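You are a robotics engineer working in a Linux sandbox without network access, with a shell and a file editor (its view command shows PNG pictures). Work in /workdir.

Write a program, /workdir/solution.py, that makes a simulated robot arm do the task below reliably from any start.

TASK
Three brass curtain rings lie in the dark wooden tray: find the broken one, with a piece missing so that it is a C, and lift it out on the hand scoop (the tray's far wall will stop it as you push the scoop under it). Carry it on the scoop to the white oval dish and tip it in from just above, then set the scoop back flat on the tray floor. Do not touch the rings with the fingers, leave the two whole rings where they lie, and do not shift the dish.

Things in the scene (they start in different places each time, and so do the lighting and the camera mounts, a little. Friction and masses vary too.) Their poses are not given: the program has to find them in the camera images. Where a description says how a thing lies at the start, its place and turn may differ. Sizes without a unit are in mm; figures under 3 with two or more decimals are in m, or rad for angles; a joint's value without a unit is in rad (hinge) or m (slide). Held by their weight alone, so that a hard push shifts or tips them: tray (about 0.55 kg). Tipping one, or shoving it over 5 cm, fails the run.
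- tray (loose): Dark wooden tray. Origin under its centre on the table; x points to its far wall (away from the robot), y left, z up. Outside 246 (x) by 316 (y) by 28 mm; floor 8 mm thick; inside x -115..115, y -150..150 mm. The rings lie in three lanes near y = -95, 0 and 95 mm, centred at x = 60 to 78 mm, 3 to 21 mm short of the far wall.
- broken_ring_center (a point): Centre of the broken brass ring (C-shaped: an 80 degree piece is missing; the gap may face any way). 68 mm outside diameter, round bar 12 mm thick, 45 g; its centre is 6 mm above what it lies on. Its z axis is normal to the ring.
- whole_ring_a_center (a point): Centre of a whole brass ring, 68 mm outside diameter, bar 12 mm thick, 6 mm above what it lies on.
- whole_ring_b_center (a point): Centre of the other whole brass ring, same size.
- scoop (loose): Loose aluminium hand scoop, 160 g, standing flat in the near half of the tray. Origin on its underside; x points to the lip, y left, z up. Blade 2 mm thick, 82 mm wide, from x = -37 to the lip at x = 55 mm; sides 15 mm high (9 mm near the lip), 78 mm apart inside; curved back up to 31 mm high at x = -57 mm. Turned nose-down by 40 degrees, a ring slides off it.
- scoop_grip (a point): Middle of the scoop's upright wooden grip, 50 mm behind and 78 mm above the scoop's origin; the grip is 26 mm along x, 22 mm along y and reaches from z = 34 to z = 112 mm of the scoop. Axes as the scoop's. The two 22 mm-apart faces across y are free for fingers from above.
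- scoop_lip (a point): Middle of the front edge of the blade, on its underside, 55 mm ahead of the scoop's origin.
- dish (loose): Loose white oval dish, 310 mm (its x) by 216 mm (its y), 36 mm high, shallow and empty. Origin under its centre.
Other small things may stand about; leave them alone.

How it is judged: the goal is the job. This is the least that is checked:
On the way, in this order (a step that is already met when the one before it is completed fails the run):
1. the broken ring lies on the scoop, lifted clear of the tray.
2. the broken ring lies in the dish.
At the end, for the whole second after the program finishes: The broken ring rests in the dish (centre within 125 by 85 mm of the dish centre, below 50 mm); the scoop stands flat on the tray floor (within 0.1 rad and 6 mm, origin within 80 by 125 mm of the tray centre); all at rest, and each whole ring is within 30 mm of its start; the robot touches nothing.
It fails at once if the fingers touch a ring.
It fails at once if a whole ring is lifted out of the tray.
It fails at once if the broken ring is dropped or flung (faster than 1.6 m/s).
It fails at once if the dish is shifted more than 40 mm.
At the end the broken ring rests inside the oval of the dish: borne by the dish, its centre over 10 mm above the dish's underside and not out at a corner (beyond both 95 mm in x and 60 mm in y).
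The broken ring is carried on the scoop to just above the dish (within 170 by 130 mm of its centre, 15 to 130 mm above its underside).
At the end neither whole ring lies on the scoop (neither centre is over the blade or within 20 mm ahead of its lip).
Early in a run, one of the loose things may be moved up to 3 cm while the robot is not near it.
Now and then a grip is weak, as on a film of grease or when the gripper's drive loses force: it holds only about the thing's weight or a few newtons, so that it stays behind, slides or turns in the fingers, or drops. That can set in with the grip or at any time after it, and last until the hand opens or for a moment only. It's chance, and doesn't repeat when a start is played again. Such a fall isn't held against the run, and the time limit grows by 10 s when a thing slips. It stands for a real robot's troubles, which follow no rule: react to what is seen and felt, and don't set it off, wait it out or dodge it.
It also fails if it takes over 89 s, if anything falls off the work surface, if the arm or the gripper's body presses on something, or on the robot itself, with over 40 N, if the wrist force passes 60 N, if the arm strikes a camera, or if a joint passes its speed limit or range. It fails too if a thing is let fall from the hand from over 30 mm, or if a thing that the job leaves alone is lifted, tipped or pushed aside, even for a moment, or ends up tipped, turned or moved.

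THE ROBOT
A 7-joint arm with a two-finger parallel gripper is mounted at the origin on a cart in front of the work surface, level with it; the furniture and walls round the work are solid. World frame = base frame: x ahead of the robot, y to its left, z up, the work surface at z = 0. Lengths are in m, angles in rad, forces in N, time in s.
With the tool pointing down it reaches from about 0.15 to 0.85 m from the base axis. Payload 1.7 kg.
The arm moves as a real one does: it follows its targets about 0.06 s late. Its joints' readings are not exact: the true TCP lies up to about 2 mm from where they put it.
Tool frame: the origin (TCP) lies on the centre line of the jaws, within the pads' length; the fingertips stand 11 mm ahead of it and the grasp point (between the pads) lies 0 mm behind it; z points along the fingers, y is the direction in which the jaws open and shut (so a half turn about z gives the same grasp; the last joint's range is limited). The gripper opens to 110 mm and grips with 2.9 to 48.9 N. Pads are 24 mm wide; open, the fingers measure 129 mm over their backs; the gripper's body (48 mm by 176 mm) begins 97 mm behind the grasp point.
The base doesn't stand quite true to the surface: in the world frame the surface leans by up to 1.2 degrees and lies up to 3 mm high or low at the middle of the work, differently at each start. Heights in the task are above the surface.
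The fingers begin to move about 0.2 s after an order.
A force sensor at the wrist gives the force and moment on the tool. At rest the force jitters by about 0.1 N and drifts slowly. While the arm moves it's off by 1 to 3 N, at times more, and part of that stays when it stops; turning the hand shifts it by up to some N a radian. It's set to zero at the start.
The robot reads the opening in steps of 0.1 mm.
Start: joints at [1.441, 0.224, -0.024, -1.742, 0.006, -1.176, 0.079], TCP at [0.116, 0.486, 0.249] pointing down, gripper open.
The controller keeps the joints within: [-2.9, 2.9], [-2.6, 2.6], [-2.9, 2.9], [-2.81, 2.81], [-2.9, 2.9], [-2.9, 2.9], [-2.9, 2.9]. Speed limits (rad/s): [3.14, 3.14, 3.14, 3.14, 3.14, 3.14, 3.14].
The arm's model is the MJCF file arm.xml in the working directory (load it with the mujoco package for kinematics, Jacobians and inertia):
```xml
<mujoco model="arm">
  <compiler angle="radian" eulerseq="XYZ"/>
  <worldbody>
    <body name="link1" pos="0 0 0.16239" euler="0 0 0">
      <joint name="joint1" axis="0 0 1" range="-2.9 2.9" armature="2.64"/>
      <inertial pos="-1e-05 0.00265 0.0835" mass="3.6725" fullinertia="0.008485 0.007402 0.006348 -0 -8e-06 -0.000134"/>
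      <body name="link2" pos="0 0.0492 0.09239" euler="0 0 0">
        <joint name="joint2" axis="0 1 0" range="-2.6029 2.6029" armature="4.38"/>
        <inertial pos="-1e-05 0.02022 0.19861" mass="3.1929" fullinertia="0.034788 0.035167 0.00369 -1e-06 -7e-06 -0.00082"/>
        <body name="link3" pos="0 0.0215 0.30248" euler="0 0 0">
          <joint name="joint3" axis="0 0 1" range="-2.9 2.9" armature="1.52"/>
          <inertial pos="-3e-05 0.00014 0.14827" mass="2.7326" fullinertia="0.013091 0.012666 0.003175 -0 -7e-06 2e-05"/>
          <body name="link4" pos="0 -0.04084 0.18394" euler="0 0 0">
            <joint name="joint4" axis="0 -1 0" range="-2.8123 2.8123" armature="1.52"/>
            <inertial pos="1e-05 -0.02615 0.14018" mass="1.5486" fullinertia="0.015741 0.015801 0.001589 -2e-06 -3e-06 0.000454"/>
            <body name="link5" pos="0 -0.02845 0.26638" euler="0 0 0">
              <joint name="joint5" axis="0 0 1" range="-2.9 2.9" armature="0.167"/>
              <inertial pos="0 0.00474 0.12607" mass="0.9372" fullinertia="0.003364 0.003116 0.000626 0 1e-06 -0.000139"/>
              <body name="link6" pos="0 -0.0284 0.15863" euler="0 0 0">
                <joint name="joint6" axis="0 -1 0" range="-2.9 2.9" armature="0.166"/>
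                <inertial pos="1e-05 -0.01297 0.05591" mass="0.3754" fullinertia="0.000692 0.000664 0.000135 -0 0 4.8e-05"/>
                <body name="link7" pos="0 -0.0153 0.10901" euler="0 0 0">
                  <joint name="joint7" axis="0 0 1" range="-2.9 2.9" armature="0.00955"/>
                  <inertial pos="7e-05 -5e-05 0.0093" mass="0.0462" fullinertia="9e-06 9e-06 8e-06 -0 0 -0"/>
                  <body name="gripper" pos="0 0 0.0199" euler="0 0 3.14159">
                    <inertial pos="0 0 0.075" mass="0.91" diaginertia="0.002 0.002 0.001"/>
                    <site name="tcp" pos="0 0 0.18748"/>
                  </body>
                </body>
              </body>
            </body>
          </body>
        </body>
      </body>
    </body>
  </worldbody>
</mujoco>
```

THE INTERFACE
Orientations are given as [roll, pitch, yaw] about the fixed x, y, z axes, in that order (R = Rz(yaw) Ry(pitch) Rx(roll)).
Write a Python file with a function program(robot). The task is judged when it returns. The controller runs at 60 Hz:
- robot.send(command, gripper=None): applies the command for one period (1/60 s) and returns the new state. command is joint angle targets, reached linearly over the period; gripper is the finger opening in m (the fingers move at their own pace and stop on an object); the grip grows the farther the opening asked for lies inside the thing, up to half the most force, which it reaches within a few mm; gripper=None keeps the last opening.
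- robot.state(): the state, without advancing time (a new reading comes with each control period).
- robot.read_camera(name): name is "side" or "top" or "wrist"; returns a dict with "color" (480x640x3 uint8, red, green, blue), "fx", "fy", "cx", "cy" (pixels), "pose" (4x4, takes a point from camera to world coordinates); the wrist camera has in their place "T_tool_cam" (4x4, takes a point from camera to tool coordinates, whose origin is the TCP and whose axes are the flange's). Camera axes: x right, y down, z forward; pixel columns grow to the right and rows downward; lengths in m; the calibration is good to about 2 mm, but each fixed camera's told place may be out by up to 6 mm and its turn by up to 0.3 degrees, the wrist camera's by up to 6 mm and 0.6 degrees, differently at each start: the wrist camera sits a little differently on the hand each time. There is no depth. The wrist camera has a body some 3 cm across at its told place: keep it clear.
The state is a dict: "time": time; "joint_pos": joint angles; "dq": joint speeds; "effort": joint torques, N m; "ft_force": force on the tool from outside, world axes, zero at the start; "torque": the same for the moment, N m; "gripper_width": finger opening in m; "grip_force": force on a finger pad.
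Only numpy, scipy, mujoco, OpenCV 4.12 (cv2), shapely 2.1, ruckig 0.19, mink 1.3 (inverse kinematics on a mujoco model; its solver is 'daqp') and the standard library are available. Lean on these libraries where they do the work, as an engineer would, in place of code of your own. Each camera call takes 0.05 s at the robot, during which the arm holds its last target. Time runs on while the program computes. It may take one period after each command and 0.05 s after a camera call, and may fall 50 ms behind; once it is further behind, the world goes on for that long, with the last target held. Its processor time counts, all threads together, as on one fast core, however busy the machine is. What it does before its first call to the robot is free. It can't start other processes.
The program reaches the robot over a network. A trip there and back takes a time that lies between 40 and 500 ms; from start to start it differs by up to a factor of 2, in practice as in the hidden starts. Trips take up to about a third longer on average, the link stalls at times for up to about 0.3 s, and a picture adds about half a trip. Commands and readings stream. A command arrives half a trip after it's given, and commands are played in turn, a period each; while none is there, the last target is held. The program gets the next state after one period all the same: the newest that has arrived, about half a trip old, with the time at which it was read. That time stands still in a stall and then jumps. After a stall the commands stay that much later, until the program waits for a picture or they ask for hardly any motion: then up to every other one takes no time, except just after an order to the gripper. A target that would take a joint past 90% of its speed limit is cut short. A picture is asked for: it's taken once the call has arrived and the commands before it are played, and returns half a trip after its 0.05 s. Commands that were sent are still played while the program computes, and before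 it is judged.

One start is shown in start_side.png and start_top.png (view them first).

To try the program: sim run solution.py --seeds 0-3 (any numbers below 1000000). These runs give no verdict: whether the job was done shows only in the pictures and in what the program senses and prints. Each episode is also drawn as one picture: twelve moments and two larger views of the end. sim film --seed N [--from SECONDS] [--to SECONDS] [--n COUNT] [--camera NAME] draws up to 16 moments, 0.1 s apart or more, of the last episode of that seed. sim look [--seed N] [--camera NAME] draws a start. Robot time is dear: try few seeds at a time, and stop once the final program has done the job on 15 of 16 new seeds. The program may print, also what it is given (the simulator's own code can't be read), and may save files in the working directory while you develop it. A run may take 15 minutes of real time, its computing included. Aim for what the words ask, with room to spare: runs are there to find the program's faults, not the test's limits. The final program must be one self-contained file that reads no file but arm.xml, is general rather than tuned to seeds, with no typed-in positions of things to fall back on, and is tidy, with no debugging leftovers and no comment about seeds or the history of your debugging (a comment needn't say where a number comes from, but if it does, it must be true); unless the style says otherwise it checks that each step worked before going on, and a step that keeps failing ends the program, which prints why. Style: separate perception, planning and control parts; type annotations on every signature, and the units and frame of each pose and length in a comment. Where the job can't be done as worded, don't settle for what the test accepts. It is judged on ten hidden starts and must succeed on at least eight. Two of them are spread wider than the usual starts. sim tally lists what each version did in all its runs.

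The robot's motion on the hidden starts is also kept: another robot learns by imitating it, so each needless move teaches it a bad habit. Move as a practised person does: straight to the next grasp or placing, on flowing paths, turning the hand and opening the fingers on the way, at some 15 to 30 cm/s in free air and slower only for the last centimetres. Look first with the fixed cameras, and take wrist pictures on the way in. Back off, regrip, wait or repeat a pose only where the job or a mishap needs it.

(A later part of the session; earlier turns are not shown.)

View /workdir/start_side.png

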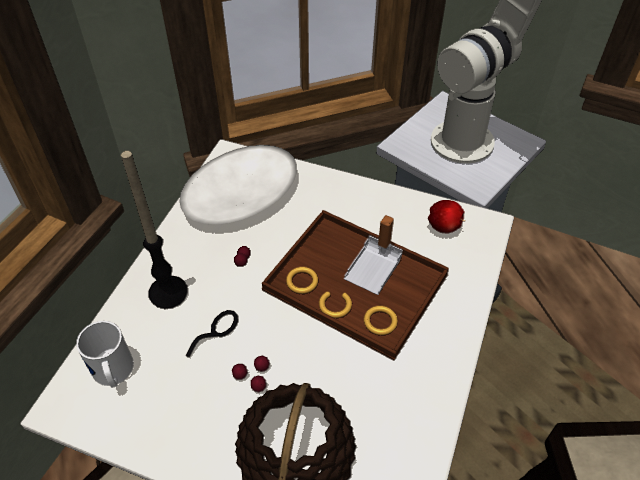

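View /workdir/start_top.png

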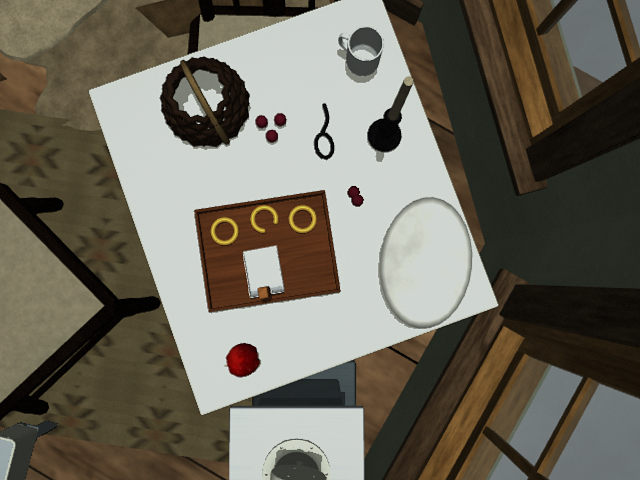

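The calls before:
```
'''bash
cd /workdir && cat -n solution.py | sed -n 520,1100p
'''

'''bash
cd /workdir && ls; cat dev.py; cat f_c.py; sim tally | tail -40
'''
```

```text
   520	        grip = view.project(transform(level, np.array([SCOOP_GRIP_X, 0.0, SCOOP_GRIP_TOP])))
   521	        blobs = find_grip_blobs(view, self.tray)
   522	        for blob in sorted(blobs, key=lambda blob: np.linalg.norm(blob.mean(axis=0) - grip))[:2]:
   523	            scoop, score = locate_by_grip(view, blob, level)
   524	            if score > 0.14:
   525	                return scoop
   526	        return None
   527	
   528	    def held_scoop(self, view: View, in_hand: Pose) -> tuple[Optional[Pose], bool]:
   529	        """The scoop in the tool frame, seen against the tray, and whether it slipped from in_hand."""
   530	        tool, pivot = view.pose @ inverse(self.mount), make_pose(*inverse(in_hand)[:3, 3])
   531	        expected = tool @ in_hand
   532	        tight = (0.001, 0.001, 0.0002, 0.03, 0.015, 0.005)
   533	        loose = (0.005, 0.001, 0.005, 0.03, 0.08, 0.005)
   534	
   535	        def fit(guess: Pose, spread: Sequence[float]) -> tuple[Pose, float]:
   536	            return fit_outline(view, view.greyness, SCOOP_OUTLINE, guess, spread, (8, 4, 2), pivot)
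   537	
   538	        scoop, support = fit(expected, loose)
   539	        ahead, _, raised = (inverse(expected @ LIP) @ scoop @ LIP)[:3, 3]
   540	        if support > 0.62 and abs(ahead) < 0.007 and -0.005 < raised < 0.01:
   541	            return inverse(tool) @ (fit(expected, tight)[0] if raised < 0.004 else scoop), False
   542	        slips = np.mgrid[-0.016:0.017:0.004, 0:1, -0.052:0.017:0.004, 0:1, -0.4:0.95:0.05, 0:1]
   543	        guesses = expected @ pivot @ make_poses(slips.reshape(6, -1).T) @ inverse(pivot)
   544	        fits = [fit(guess, loose) for guess in rank_poses(view, view.greyness, SCOOP_OUTLINE, guesses)[:5]]
   545	        scoop, support = max(fits, key=lambda found: found[1])
   546	        return (inverse(tool) @ scoop if support > 0.62 else None), True
   547	
   548	    def ring_on_scoop(self, view: View, scoop: Pose) -> bool:
   549	        """Whether a ring lies on the blade, far enough in to be carried."""
   550	        rings = find_rings(view, scoop @ make_pose(0.012, 0.0, BLADE), (0.044, 0.020))
   551	        places = [transform(inverse(scoop), ring.centre) for ring in rings if ring.cover > 0.55]
   552	        return any(x < SCOOP_LIP_X - 0.012 and abs(y) < 0.014 for x, y, _ in places)
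   553	
   554	    def ring_in_dish(self, view: View) -> bool:
   555	        """Whether a ring lies well inside the dish's oval."""
   556	        if self.dish is None:
   557	            return False
   558	        bottom = self.dish @ make_pose(z=0.010)
   559	        return any(np.linalg.norm(transform(inverse(bottom), ring.centre)[:2] / DISH_AXES) < 0.75
   560	                   for ring in find_rings(view, bottom, (0.12, 0.08)))
   561	
   562	
   563	# --------------------------------------------------------------------------------------------------
   564	# Planning
   565	# --------------------------------------------------------------------------------------------------
   566	
   567	PERIOD = 1 / 60       # s
   568	TRAVEL_SPEED = 0.28   # m/s
   569	CORNERING = 1.5       # m/s^2, the most sideways acceleration in a bend
   570	TURN_RADIUS = 0.25    # m of path that one rad of turning counts as
   571	DIG_PITCH = 0.10      # keeps the lip, not the heel, on the floor
   572	CARRY_PITCH = -0.12   # keeps the ring on the blade
   573	TIP_PITCH = 0.79
   574	CARRY_HEIGHT = 0.105  # m, of the lip above the table: even a dangling scoop clears the rims
   575	# The tool in the scoop frame. Leaning back lets the camera see ahead, and eases the tipping.
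   576	GRASP = make_pose(SCOOP_GRIP_X, 0.0, 0.072, pitch=-0.2, roll=np.pi)
   577	
   578	
   579	@dataclass(frozen=True)
   580	class Move:
   581	    """A smooth path that ends at the last pose and rounds the corners at those before it."""
   582	    poses: Sequence[Pose]
   583	    speed: float = TRAVEL_SPEED  # m/s
   584	    slow_length: float = 0.0     # m at the end of the path ...
   585	    slow_speed: float = 0.05     # ... that are driven at this many m/s
   586	
   587	
   588	def speed_profile(length: float, move: Move) -> Array:
   589	    """Jerk-limited distances (m) along a path of a length (m), one per period, from rest to rest."""
   590	    stages = [(length, 0.0, move.speed)]
   591	    if move.slow_length > 0.0:
   592	        stages = [(length, 0.0, move.slow_speed)]
   593	        if length > move.slow_length + move.slow_speed / 5:
   594	            stages.insert(0, (length - move.slow_length, move.slow_speed, move.speed))
   595	    planner, request = ruckig.Ruckig(1), ruckig.InputParameter(1)
   596	    request.max_acceleration, request.max_jerk = [1.0], [6.0]
   597	    request.current_position, request.current_velocity = [0.0], [0.0]
   598	    distances, clock = [], PERIOD
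   599	    for end, end_speed, top_speed in stages:
   600	        request.target_position, request.target_velocity = [end], [end_speed]
   601	        request.max_velocity = [top_speed]
   602	        stage = ruckig.Trajectory(1)
   603	        planner.calculate(request, stage)
   604	        while clock < stage.duration:
   605	            distances.append(stage.at_time(clock)[0][0])
   606	            clock += PERIOD
   607	        clock -= stage.duration
   608	        request.current_position, request.current_velocity = [end], [end_speed]
   609	    return np.r_[distances, length]
   610	
   611	
   612	def timed_path(start: Pose, guide: Pose, move: Move) -> Array:
   613	    """Tool poses, one per period, from a start pose; guide (in the tool frame) follows the move."""
   614	    knots = np.array([coordinates(pose) for pose in (start @ guide, *move.poses)])
   615	    knots[:, 3:] = np.unwrap(knots[:, 3:], axis=0)
   616	    degree = min(2, len(knots) - 1)
   617	    spans = np.r_[[0.0] * degree, np.linspace(0.0, 1.0, len(knots) - degree + 1), [1.0] * degree]
   618	    spline, grid = BSpline(spans, knots, degree), np.linspace(0.0, 1.0, 400)
   619	    rows = spline(grid)
   620	    hops = np.diff((make_poses(rows) @ inverse(guide))[:, :3, 3], axis=0)
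   621	    turns = np.linalg.norm(np.diff(rows[:, 3:], axis=0), axis=1)
   622	    strides = np.maximum(np.linalg.norm(hops, axis=1), TURN_RADIUS * turns) + 1e-9
   623	    # Tight bends count as longer than they are, so that they are driven more slowly.
   624	    bends = np.linalg.norm(np.gradient(hops / strides[:, None], axis=0), axis=1) / strides
   625	    from_rest = np.minimum(np.cumsum(strides), np.cumsum(strides[::-1])[::-1])
   626	    speeds = np.minimum(move.speed, np.sqrt(from_rest))
   627	    stretch = np.clip(speeds * np.sqrt(bends / CORNERING), 1.0, 2.5)
   628	    distance = np.r_[0.0, np.cumsum(strides * gaussian_filter1d(maximum_filter1d(stretch, 15), 15))]
   629	    travelled = speed_profile(distance[-1], move)
   630	    return make_poses(spline(np.interp(travelled, distance, grid))) @ inverse(guide)
   631	
   632	
   633	def backed_off(tool: Pose, distance: float) -> Pose:
   634	    """The tool pose drawn back along the fingers by a distance (m)."""
   635	    return tool @ make_pose(z=-distance)
   636	
   637	
   638	def raised_to(pose: Pose, height: float) -> Pose:
   639	    """The pose moved straight up to a world height (m), unless it is higher already."""
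   640	    return make_pose(z=max(height - pose[2, 3], 0.0)) @ pose
   641	
   642	
   643	def plan_approach(scoop: Pose) -> Move:
   644	    """Tool: to where the wrist camera overlooks the scoop, in line with its grip."""
   645	    return Move([backed_off(scoop @ GRASP, 0.10)])
   646	
   647	
   648	def plan_lookout(tool: Pose, near: Pose, table: float) -> Move:
   649	    """Tool: up to where the wrist camera overlooks the table (world height in m) around a pose."""
   650	    x, y, _, yaw, _, _ = coordinates(near)
   651	    lookout = backed_off(make_pose(x, y, table, yaw) @ make_pose(x=-0.04) @ GRASP, 0.16)
   652	    return Move([raised_to(tool, lookout[2, 3]), lookout])
   653	
   654	
   655	def plan_reach(tool: Pose, scoop: Pose) -> Move:
   656	    """Tool: line up with the grip above its top, and come down around it."""
   657	    grasp = scoop @ GRASP
   658	    height = -transform(inverse(grasp), tool[:3, 3])[2]
   659	    return Move([backed_off(grasp, gap) for gap in (0.08, 0.05) if gap < height] + [grasp], 0.18)
   660	
   661	
   662	@dataclass(frozen=True)
   663	class Lane:
   664	    """A straight run along the tray floor that pushes the broken ring to a wall."""
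   665	    frame: Pose    # on the floor at the tray's middle, x towards that wall
   666	    half: Array    # m, the floor's half sizes along the frame's x and y
   667	    ring: Array    # m, xy of the broken ring's centre in the frame
   668	    others: Array  # m, the same for the whole rings
   669	
   670	    @staticmethod
   671	    def towards(heading: float, floor: Pose, ring: Array, others: Array) -> Lane:
   672	        """The run to the wall at a heading (rad); it and the rings' xy (m) are in the floor frame."""
   673	        turn = make_pose(yaw=heading)
   674	        axes = turn[:2, :2]
   675	        return Lane(floor @ turn, np.abs(TRAY_INSIDE @ axes), ring @ axes, others @ axes)
   676	
   677	    @cached_property
   678	    def y(self) -> float:
   679	        """The run's y (m): in line with the ring, but off the other rings and the side walls."""
   680	        offsets = self.ring[1] - self.others[:, 1]
   681	        overlaps = np.clip(SCOOP_HALF_WIDTH + RING_OUTSIDE + 0.003 - np.abs(offsets), 0.0, 0.004)
   682	        limit = self.half[1] - SCOOP_HALF_WIDTH - 0.003
   683	        return float(np.clip(self.ring[1] + np.sign(offsets) @ overlaps, -limit, limit))
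   684	
   685	    @property
   686	    def start(self) -> float:
   687	        """The x (m) at which the lip comes down behind the ring."""
   688	        return self.ring[0] - RING_OUTSIDE - 0.012
   689	
   690	    def pitch(self, x: float) -> float:
   691	        """Pitch with the lip on the floor at x (m); steeper where the back overhangs the wall."""
   692	        room = x + self.half[0]
   693	        if room > SCOOP_LIP_X - SCOOP_BACK_X + 0.004:
   694	            return DIG_PITCH
   695	        return float(np.arctan2(TRAY_RIM - TRAY_FLOOR + 0.008, min(room, 0.09)))
   696	
   697	    def obstruction(self) -> float:
   698	        """How far (m) whole rings reach into the run; a steep start counts as some more."""
   699	        reach = SCOOP_HALF_WIDTH + RING_OUTSIDE - 0.004 - np.abs(self.others[:, 1] - self.y)
   700	        in_path = np.maximum(reach, 0.0) @ (self.others[:, 0] > self.start - 0.15)
   701	        steepness = self.pitch(self.start)
   702	        return in_path + steepness / 1000 + max(steepness - 0.55, 0.0) / 20
   703	
   704	    def is_entered(self, lip: Pose) -> bool:
   705	        """Whether the lip is on the floor in the run already, at or under the ring."""
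   706	        x, y, z, yaw, _, _ = coordinates(inverse(self.frame) @ lip)
   707	        return (self.start < x < min(self.ring[0] + 0.015, self.half[0] - 0.02) and z < 0.005
   708	                and abs(y - self.y) < 0.008 and abs(yaw) < 0.1)
   709	
   710	    def lip(self, x: float, z: float, pitch: float) -> Pose:
   711	        """Lip pose on the run at x, and z above the floor (m)."""
   712	        return self.frame @ make_pose(x, self.y, z, pitch=pitch)
   713	
   714	
   715	def choose_heading(floor: Pose, ring: Array, others: Array) -> float:
   716	    """Heading (rad, floor frame) of the push: at the far wall, unless a stray ring needs a side wall."""
   717	    return min((0.0, np.pi / 2, -np.pi / 2), key=lambda heading: (
   718	        Lane.towards(heading, floor, ring, others).obstruction() + 0.002 * abs(heading)))
   719	
   720	
   721	def plan_line_up(lane: Lane, lip: Pose) -> Move:
   722	    """Lip: to just above the floor, a little short of the ring.
   723	
   724	    Where the way is free it never goes down, so a scoop that has slid can't be pressed on the floor.
   725	    """
   726	    x, y, z, yaw, pitch, roll = coordinates(inverse(lane.frame) @ lip)
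   727	    reach = SCOOP_HALF_WIDTH + RING_OUTSIDE
   728	    passed = np.abs(lane.others[:, 1] - (y + lane.y) / 2) < abs(y - lane.y) / 2 + reach
   729	    goal = min([lane.ring[0], *lane.others[passed, 0]]) - RING_OUTSIDE - 0.012
   730	    on_floor = z < 0.012 and abs(y) < lane.half[1] and abs(yaw) < 0.5 and abs(roll) < 0.05
   731	    if on_floor and pitch < DIG_PITCH + 0.02 and lane.pitch(goal) == DIG_PITCH and x < goal + 0.007:
   732	        return Move([lane.frame @ make_pose(x, y, 0.009, yaw, max(pitch, 0.0)),
   733	                     lane.lip(goal, 0.009, DIG_PITCH)], 0.22)
   734	    above, low = (lane.lip(lane.start, height, lane.pitch(lane.start)) for height in (0.07, 0.025))
   735	    return Move([raised_to(lip, above[2, 3]), above, low], 0.2)
   736	
   737	
   738	def plan_push(lane: Lane, lip: Pose) -> Move:
   739	    """Lip: down to the floor and along it, under the ring, until just short of the wall.
   740	
   741	    It aims a little into the floor: the scoop gives in the fingers, which keeps the lip down.
   742	    """
   743	    x = transform(inverse(lane.frame), lip[:3, 3])[0]
   744	    if not lane.is_entered(lip):
   745	        x = min(x, lane.start + 0.004)
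   746	    poses = [lane.lip(x + ahead, -0.001, lane.pitch(x)) for ahead in (0.002, 0.012)]
   747	    if lane.pitch(x) > DIG_PITCH:
   748	        clear = SCOOP_LIP_X - SCOOP_BACK_X + 0.018 - lane.half[0]
   749	        poses += [lane.lip(clear, -0.001, lane.pitch(clear - 0.04)),
   750	                  lane.lip(clear + 0.02, -0.001, DIG_PITCH)]
   751	    return Move([*poses, lane.lip(lane.half[0] - 0.006, -0.002, DIG_PITCH)], 0.08, 0.05, 0.06)
   752	
   753	
   754	def plan_lift(lip: Pose) -> Move:
   755	    """Lip: up until the scoop, nose-up, is clear of the tray's rim."""
   756	    x, y, z, yaw, _, roll = coordinates(lip)
   757	    level = make_pose(x, y, z, yaw, 0.0, roll)
   758	    return Move([level @ make_pose(-0.001, 0.0, 0.020),
   759	                 level @ make_pose(-0.006, 0.0, 0.040, pitch=CARRY_PITCH)], 0.18)
   760	
   761	
   762	def tipping_place(dish: Pose) -> Pose:
   763	    """Level frame at the dish's underside, from above which the ring slides to the dish's middle.
   764	
   765	    It faces away from the robot's base, so the hand stays above the dish and in the arm's plane.
   766	    """
   767	    x, y, z = dish[:3, 3]
   768	    setback = np.clip(np.hypot(x, y) - 0.66, 0.04, 0.07)
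   769	    return make_pose(x, y, z, yaw=np.arctan2(y, x)) @ make_pose(x=-setback)
   770	
   771	
   772	def plan_delivery(lip: Pose, dish: Pose) -> Move:
   773	    """Lip: up, across to the dish, down into it, and nose-down."""
   774	    place = tipping_place(dish)
   775	    above = place @ make_pose(z=CARRY_HEIGHT, pitch=CARRY_PITCH)
   776	    above[:2, 3] += 0.12 * (lip[:2, 3] - above[:2, 3])
< truncated lines 258-318 >
...rol
   838	# --------------------------------------------------------------------------------------------------
   839	
   840	OPEN = 0.060     # m, finger opening around the scoop's grip
   841	SEAT = 0.020     # m, squeezes hard enough to square the grip between the pads
   842	HOLD = 0.0216    # m, some 15 N: firm, yet the scoop gives before it presses hard on anything
   843	WEAK_GRIP = 8.0  # N
   844	NO_GRIP = 0.05   # N
   845	
   846	
   847	class LoadGauge:
   848	    """Feels the level scoop swing in the fingers, or lose its ring, by the moment at the wrist."""
   849	
   850	    # kg m, tool frame: mass times lever of the gripper, the scoop and the ring about the sensor
   851	    FIRST_MOMENT = np.array([0.007, 0.0, 0.119])
   852	    GRAVITY = np.array([0.0, 0.0, -9.81])  # m/s^2, world frame
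   853	    LIMIT = 0.065                          # N m
   854	
   855	    def __init__(self) -> None:
   856	        # Rows of time (s), TCP position (m, world frame) and moment about the tool's y (N m).
   857	        self.samples: deque[Array] = deque(maxlen=16)
   858	        self.usual: Optional[float] = None  # N m
   859	
   860	    def changed(self, state: dict[str, Any], tool: Pose) -> bool:
   861	        """Take a reading at a tool pose; True if the load is no longer what it was at first."""
   862	        elapsed = state["time"] - self.samples[-1][0] if self.samples else PERIOD
   863	        if elapsed == 0.0 or coordinates(tool @ inverse(GRASP))[4] > 0.0:
   864	            return False
   865	        if elapsed > 4 * PERIOD:
   866	            self.samples.clear()
   867	        lever, axis = tool[:3, :3] @ self.FIRST_MOMENT, tool[:3, 1]
   868	        moment = (state["torque"] - np.cross(lever, self.GRAVITY)) @ axis
   869	        self.samples.append(np.r_[state["time"], tool[:3, 3], moment])
   870	        if len(self.samples) < self.samples.maxlen:
   871	            return False
   872	        rows = np.array(self.samples)
   873	        acceleration = 2 * np.polyfit(rows[:, 0] - rows[0, 0], rows[:, 1:4], 2)[0]
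   874	        load = np.average(rows[:, 4], weights=np.hanning(len(rows) + 2)[1:-1])
   875	        load += np.cross(lever, acceleration) @ axis
   876	        if self.usual is None:
   877	            self.usual = load
   878	        return abs(load - self.usual) > self.LIMIT
   879	
   880	
   881	class Arm:
   882	    """Drives the tool along paths, and watches the wrist force and the grip meanwhile."""
   883	
   884	    def __init__(self, robot: Any) -> None:
   885	        model = mujoco.MjModel.from_xml_path("arm.xml")
   886	        self.commanded, self.measured = mink.Configuration(model), mink.Configuration(model)
   887	        self.task = mink.FrameTask("tcp", "site", position_cost=1.0, orientation_cost=0.5)
   888	        self.elbow = mink.PostureTask(model, cost=[0, 0, 0.03, 0, 0, 0, 0], gain=0.01)
   889	        self.elbow.set_target(np.zeros(model.nq))  # keeps the arm in one upright plane
   890	        speeds = {model.joint(index).name: 2.4 for index in range(model.njnt)}  # rad/s
   891	        self.limits = [mink.ConfigurationLimit(model, min_distance_from_limits=0.03),
   892	                       mink.VelocityLimit(model, speeds)]
   893	        self.robot = robot
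   894	        self.commanded.update(robot.state()["joint_pos"])
   895	        self.opening: Optional[float] = None  # m, as last ordered
   896	        self.least_grip = 0.0                 # N; a move stops if the grip falls below it
   897	
   898	    def target(self) -> Pose:
   899	        """The tool pose last commanded."""
   900	        return self.commanded.get_transform_frame_to_world("tcp", "site").as_matrix()
   901	
   902	    def tool_pose(self) -> Pose:
   903	        """The tool pose by the newest joint readings."""
   904	        self.measured.update(self.robot.state()["joint_pos"])
   905	        return self.measured.get_transform_frame_to_world("tcp", "site").as_matrix()
   906	
   907	    def grip_force(self) -> float:
   908	        """The newest force (N) on a pad."""
   909	        return self.robot.state()["grip_force"]
   910	
   911	    def send(self, opening: Optional[float]) -> dict[str, Any]:
   912	        """Send the commanded joints for one period, and a finger opening (m) if it is a new one."""
   913	        order = None if opening == self.opening else opening
   914	        self.opening = self.opening if opening is None else opening
   915	        return self.robot.send(self.commanded.q, order)
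   916	
   917	    def step(self, tool: Pose, opening: Optional[float] = None) -> dict[str, Any]:
   918	        """Command a tool pose, and a finger opening (m) if given, for one period."""
   919	        self.task.set_target(mink.SE3.from_matrix(tool))
   920	        for _ in range(2):
   921	            velocity = mink.solve_ik(self.commanded, [self.task, self.elbow], PERIOD / 2, "daqp",
   922	                                     damping=2e-5, limits=self.limits)
   923	            self.commanded.integrate_inplace(velocity, PERIOD / 2)
   924	        return self.send(opening)
   925	
   926	    def follow(self, move: Move, guide: Pose = IDENTITY, opening: Optional[float] = None,
   927	               lead: float = np.inf, force_limit: float = 9.0, gauge: Optional[LoadGauge] = None) -> None:
   928	        """Drive a move of the guide frame (a pose in the tool frame).
   929	
   930	        The finger opening (m) is ordered lead seconds before the end. A sudden force above the
   931	        limit (N), a grip that gives way or a change on the gauge stops the move with a Mishap.
   932	        """
   933	        path = timed_path(self.target(), guide, move)
   934	        forces = deque([self.robot.state()["ft_force"]] * 40, maxlen=40)
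   935	        grips = deque([np.inf] * 3, maxlen=3)
   936	        for index, tool in enumerate(path):
   937	            state = self.step(tool, opening if (len(path) - index) * PERIOD <= lead else None)
   938	            forces.append(state["ft_force"])
   939	            grips.append(state["grip_force"])
   940	            recent = np.array(forces)
   941	            if np.linalg.norm(np.median(recent[-5:], axis=0) - recent[:20].mean(axis=0)) > force_limit:
   942	                for pose in timed_path(self.target(), IDENTITY, Move([self.tool_pose()])):
   943	                    self.step(pose)  # the commands ran ahead: back to where it was felt
   944	                raise Mishap("the hand met something")
   945	            if max(grips) < self.least_grip or (gauge and gauge.changed(state, self.tool_pose())):
   946	                for ahead in (1, 2, 2, 3, 3):
   947	                    self.step(path[min(index + ahead, len(path) - 1)])  # brake along the path
   948	                raise Mishap("the grip gave way")
   949	        if np.linalg.norm(self.target()[:3, 3] - path[-1, :3, 3]) > 0.01:
   950	            raise Mishap("the place is out of the arm's reach")
   951	
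   952	    def wait_until(self, done: Callable[[dict[str, Any]], bool], timeout: float,
   953	                   opening: Optional[float] = None) -> bool:
   954	        """Hold still, ordering an opening (m) if given, until the state passes a test or time is up."""
   955	        return any(done(self.send(opening)) for _ in range(round(timeout / PERIOD)))
   956	
   957	    def feels_something(self) -> bool:
   958	        """Whether anything is between the closed fingers."""
   959	        return self.wait_until(lambda state: state["grip_force"] > NO_GRIP, 0.2)
   960	
   961	    def release(self) -> None:
   962	        """Open the fingers, and wait until they are off the scoop's grip."""
   963	        self.least_grip = 0.0
   964	        if not self.wait_until(lambda state: state["gripper_width"] > HOLD + 0.003, 2.0, OPEN):
   965	            raise Mishap("the fingers didn't open")
   966	
   967	
   968	# --------------------------------------------------------------------------------------------------
   969	# The job
   970	# --------------------------------------------------------------------------------------------------
   971	
   972	MAX_MISHAPS = 5
   973	
   974	
   975	class Job:
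   976	    """The steps of the job, each checked, and the way back to them after a mishap."""
   977	
   978	    def __init__(self, robot: Any) -> None:
   979	        self.arm = Arm(robot)
   980	        self.eyes = Eyes(robot, self.arm.tool_pose)
   981	        self.scoop: Pose = IDENTITY          # where the scoop stood when last out of the hand
   982	        self.in_hand: Optional[Pose] = None  # the scoop in the tool frame, while it is held
   983	        self.loaded = False                  # whether the broken ring lies on the scoop
   984	        self.delivered = False               # whether the broken ring lies in the dish
   985	
   986	    def run(self) -> None:
   987	        """Do the job, or raise Hopeless."""
   988	        self.survey()
   989	        for mishaps in range(MAX_MISHAPS + 1):
   990	            try:
   991	                if mishaps:
   992	                    self.recover()
   993	                else:
   994	                    self.approach()
   995	                self.carry_on()
   996	                return
   997	            except Mishap as mishap:
   998	                print(f"mishap: {mishap}")
   999	        raise Hopeless("too many mishaps")
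  1000	
  1001	    def carry_on(self) -> None:
  1002	        """Do what is left of the job, starting with the scoop held or just seen under the hand."""
  1003	        if self.in_hand is None and not (self.delivered and self.scoop_is_back()):
  1004	            self.pick_up()
  1005	        if not self.delivered:
  1006	            if not self.loaded:
  1007	                self.scoop_ring()
  1008	            self.lift()
  1009	            self.deliver()
  1010	        if self.in_hand is not None:
  1011	            self.put_down()
  1012	        self.withdraw()
  1013	
  1014	    # Steps
  1015	
  1016	    def survey(self) -> None:
  1017	        """Find the tray, the rings and the scoop from above."""
  1018	        eyes = self.eyes
  1019	        for _ in range(3):
  1020	            view = eyes.fixed_view("top")
  1021	            if eyes.find_tray(view) and eyes.sort_rings(view):
  1022	                self.scoop, support = eyes.flat_scoop(view, eyes.tray)
  1023	                if support > 0.55:
  1024	                    return
  1025	        raise Hopeless("no tray with the scoop, one broken and two whole rings is in sight")
  1026	
  1027	    def approach(self) -> None:
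  1028	        """Bring the open hand above the scoop and look at it from there."""
  1029	        self.arm.follow(plan_approach(self.scoop), opening=OPEN)
  1030	        self.look_at_loose_scoop()
  1031	
  1032	    def pick_up(self) -> None:
  1033	        """Take the scoop by its grip, and look for the dish while the fingers close."""
  1034	        arm, eyes = self.arm, self.eyes
  1035	        arm.follow(plan_reach(arm.target(), self.scoop), opening=SEAT, lead=0.25)
  1036	        if eyes.dish is None:
  1037	            eyes.update_dish(eyes.fixed_view("top"))
  1038	        if not arm.wait_until(lambda state: state["grip_force"] > NO_GRIP
  1039	                              and abs(state["gripper_width"] - HOLD) < 0.0015, 1.5):
  1040	            raise Mishap("the fingers didn't close on the scoop's grip")
  1041	        x, _, z, _, pitch, _ = coordinates(inverse(self.scoop) @ arm.tool_pose())
  1042	        self.in_hand = inverse(make_pose(x, 0.0, z, 0.0, pitch, np.pi))  # the pads centre and square it
  1043	        if not arm.wait_until(lambda state: state["grip_force"] > WEAK_GRIP, 0.35):
  1044	            raise Mishap("the grip is weak")
  1045	        arm.least_grip = WEAK_GRIP
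  1046	
  1047	    def scoop_ring(self) -> None:
  1048	        """Line the scoop up behind the broken ring and push it under."""
  1049	        eyes = self.eyes
  1050	        heading = choose_heading(eyes.floor, eyes.broken_ring, eyes.whole_rings)
  1051	        lane = Lane.towards(heading, eyes.floor, eyes.broken_ring, eyes.whole_rings)
  1052	        if not lane.is_entered(self.lip()):
  1053	            self.move_lip(plan_line_up(lane, self.lip()))
  1054	            if lane.pitch(lane.start) == DIG_PITCH:  # any steeper, and the scoop hides the ring
  1055	                eyes.update_rings(self.check_hold())
  1056	                if eyes.broken_ring is None:
  1057	                    raise Mishap("the broken ring is not in front of the scoop")
  1058	                lane = Lane.towards(heading, eyes.floor, eyes.broken_ring, eyes.whole_rings)
  1059	        self.move_lip(plan_push(lane, self.lip()))
  1060	
  1061	    def lift(self) -> None:
  1062	        """Raise the scoop clear, and check that the ring came with it."""
  1063	        if self.lip()[2, 3] > self.eyes.tray[2, 3] + DISH_RIM:
  1064	            return
  1065	        self.move_lip(plan_lift(self.lip()))
  1066	        view = self.check_hold() if self.is_over_tray() else self.eyes.wrist_view()
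  1067	        self.loaded = self.eyes.ring_on_scoop(view, self.arm.tool_pose() @ self.in_hand)
  1068	        if not self.loaded:
  1069	            raise Mishap("the ring is not on the scoop")
  1070	        self.eyes.broken_ring = None
  1071	
  1072	    def deliver(self) -> None:
  1073	        """Carry the ring to the dish, tip it in, and check that it lies there."""
  1074	        eyes = self.eyes
  1075	        if eyes.dish is None:
  1076	            eyes.update_dish(eyes.fixed_view("side"))
  1077	        if eyes.dish is None:
  1078	            raise Hopeless("the dish is not in sight")
  1079	        self.move_lip(plan_delivery(self.lip(), eyes.dish), LoadGauge())
  1080	        view = eyes.wrist_view()
  1081	        if eyes.ring_on_scoop(view, self.arm.tool_pose() @ self.in_hand):
  1082	            self.move_lip(plan_steeper_tip(self.lip()))
  1083	            view = eyes.wrist_view()
  1084	        self.loaded = eyes.ring_on_scoop(view, self.arm.tool_pose() @ self.in_hand)
  1085	        self.delivered = not self.loaded and eyes.ring_in_dish(view)
  1086	        if not self.delivered:
  1087	            raise Mishap("the ring is not seen in the dish")
  1088	
  1089	    def put_down(self) -> None:
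  1090	        """Bring the scoop back above the tray, and stand it on the floor."""
  1091	        place = self.resting_place(self.lip())
  1092	        self.arm.follow(plan_return(self.arm.target(), place, 0.065), opening=HOLD)
  1093	        self.check_hold()
  1094	        self.set_down(self.resting_place(place))
  1095	
  1096	    def set_down(self, place: Pose) -> None:
  1097	        """Stand the scoop at a place (a scoop pose) and let go of it."""
  1098	        self.arm.least_grip = 0.0
  1099	        self.arm.follow(plan_set_down(self.arm.target(), self.in_hand, place), force_limit=15.0)
  1100	        self.scoop, self.in_hand = place, None
```

```text
arm.xml
chk.py
chk2.py
data
dev.py
exp1.py
exp2.py
f_a.py
f_b.py
f_c.py
f_d.py
js.py
logs
mont.py
part1.py
part2.py
part3.py
per0.py
pics
probe.py
show.py
solution.py
start_side.png
start_top.png
sweep.py
t1.py
t2.py
t3.py
t4.py
t5.py
t6.py
t7.py
t8.py
t9.py
v1.py
v2.py
import sys,pickle,time,importlib.util
sp=importlib.util.spec_from_file_location('solution','solution.py');solution=importlib.util.module_from_spec(sp);sys.modules['solution']=solution;sp.loader.exec_module(solution)
SHIFT=None
class Log:
    """fault=(pictures taken, steps after, opening, steps it lasts, hide force)"""
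    def __init__(s,r,fault=None): s.r=r;s.L=[];s.P=[];s.f=fault;s.on=None;s.g=None
    def mask(s,st):
        if s.f and s.f[4] and s.on is not None and 0<=len(s.L)-s.on<s.f[3]+40 and st['grip_force']>.05: st=dict(st,grip_force=14.)
        return st
    def state(s): return s.mask(s.r.state())
    def send(s,q,g=None):
        if g is not None: s.g=g
        f=s.f
        if f:
            if s.on is None and len(s.P)==f[0] and len(s.L)-s.P[-1][3]>=f[1]: s.on=len(s.L)
            if s.on is not None and s.on>=0:
                if s.g>.03: s.on=-10**6;g=s.g
                else: g=f[2] if len(s.L)-s.on<f[3] else s.g
        st=s.r.send(q,g);s.L.append((q.copy(),g,st));return s.mask(st)
    def read_camera(s,n):
        p=s.r.read_camera(n)
        if not s.P and SHIFT: p['pose']=solution.make_pose(*SHIFT)@p['pose']
        s.P.append((n,p,s.r.state(),len(s.L)));return p
import numpy as np
def c(p): return (solution.coordinates(p)*[1000,1000,1000,57.3,57.3,57.3]).round(1).tolist()
def trace(r):
    S=solution
    def wrap(cls,name,show):
        f=getattr(cls,name)
        def g(self,*a,**k):
            o=f(self,*a,**k);t=show(self,a,o)
            if t is not None: print(f"  {r.state()['time']:.1f} {name}",t)
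            return o
        setattr(cls,name,g)
    wrap(S.Eyes,'held_scoop',lambda s,a,o:(None if o[0] is None else c(S.inverse(a[1])@o[0]),o[1]))
    wrap(S.Eyes,'loose_scoop',lambda s,a,o:'none' if o is None else c(S.inverse(s.floor)@o))
    wrap(S.Job,'find_broken_ring',lambda s,a,o:(o,s.loaded,s.delivered,None if s.eyes.broken_ring is None else s.eyes.broken_ring.round(3).tolist(),s.eyes.whole_rings.round(3).tolist(),c(s.eyes.tray)[:2]))
def program(robot,fault=None):
    r=Log(robot,fault);trace(r)
    try: solution.program(r)
    finally:
        low=[round(l[2]['time'],2) for l in r.L if 0.021<l[2]['gripper_width']<.0225 and .0<l[2]['grip_force']<11]
        n=f'logs/r{time.time_ns()//10**6%10**8}.pkl';print(n,[round(p[2]['time'],1) for p in r.P],'low',low[:1],low[-1:],len(low));pickle.dump((r.L,r.P),open(n,'wb'))
import sys; sys.path.insert(0,'.')
import dev
dev.SHIFT=None
def program(robot): dev.program(robot,(4,50,0.0219,25,0))
versions 1-9: 36 runs
version 10, f_a.py: 1 runs, on seeds 23; peak wrist force 12 N, highest fall 3 mm, largest shift of a thing to be left alone 0 mm
version 11, f_b.py: 1 runs, on seeds 24; peak wrist force 3 N, highest fall 11 mm, largest shift of a thing to be left alone 0 mm
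version 12, f_c.py: 1 runs, on seeds 25; peak wrist force 3 N, highest fall 10 mm, largest shift of a thing to be left alone 0 mm
version 13, f_d.py: 1 runs, on seeds 26; peak wrist force 3 N, highest fall 56 mm, largest shift of a thing to be left alone 0 mm
version 14, sweep.py: 30 runs, on seeds 100-129; peak wrist force 0 N, highest fall 0 mm, largest shift of a thing to be left alone 0 mm
version 15, f_a.py: 2 runs, on seeds 14; peak wrist force 5 N, highest fall 24 mm, largest shift of a thing to be left alone 18 mm
version 16, f_b.py: 1 runs, on seeds 31; peak wrist force 6 N, highest fall 3 mm, largest shift of a thing to be left alone 0 mm
version 17, f_c.py: 1 runs, on seeds 32; peak wrist force 18 N, highest fall 2 mm, largest shift of a thing to be left alone 0 mm
version 18, f_d.py: 1 runs, on seeds 24; peak wrist force 3 N, highest fall 5 mm, largest shift of a thing to be left alone 0 mm
version 19, f_b.py: 1 runs, on seeds 33; peak wrist force 3 N, highest fall 3 mm, largest shift of a thing to be left alone 0 mm
version 20, f_c.py: 1 runs, on seeds 34; peak wrist force 4 N, highest fall 3 mm, largest shift of a thing to be left alone 0 mm
version 21, f_d.py: 1 runs, on seeds 35; peak wrist force 5 N, highest fall 58 mm, largest shift of a thing to be left alone 1 mm
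The program as it stands hasn't run.
```

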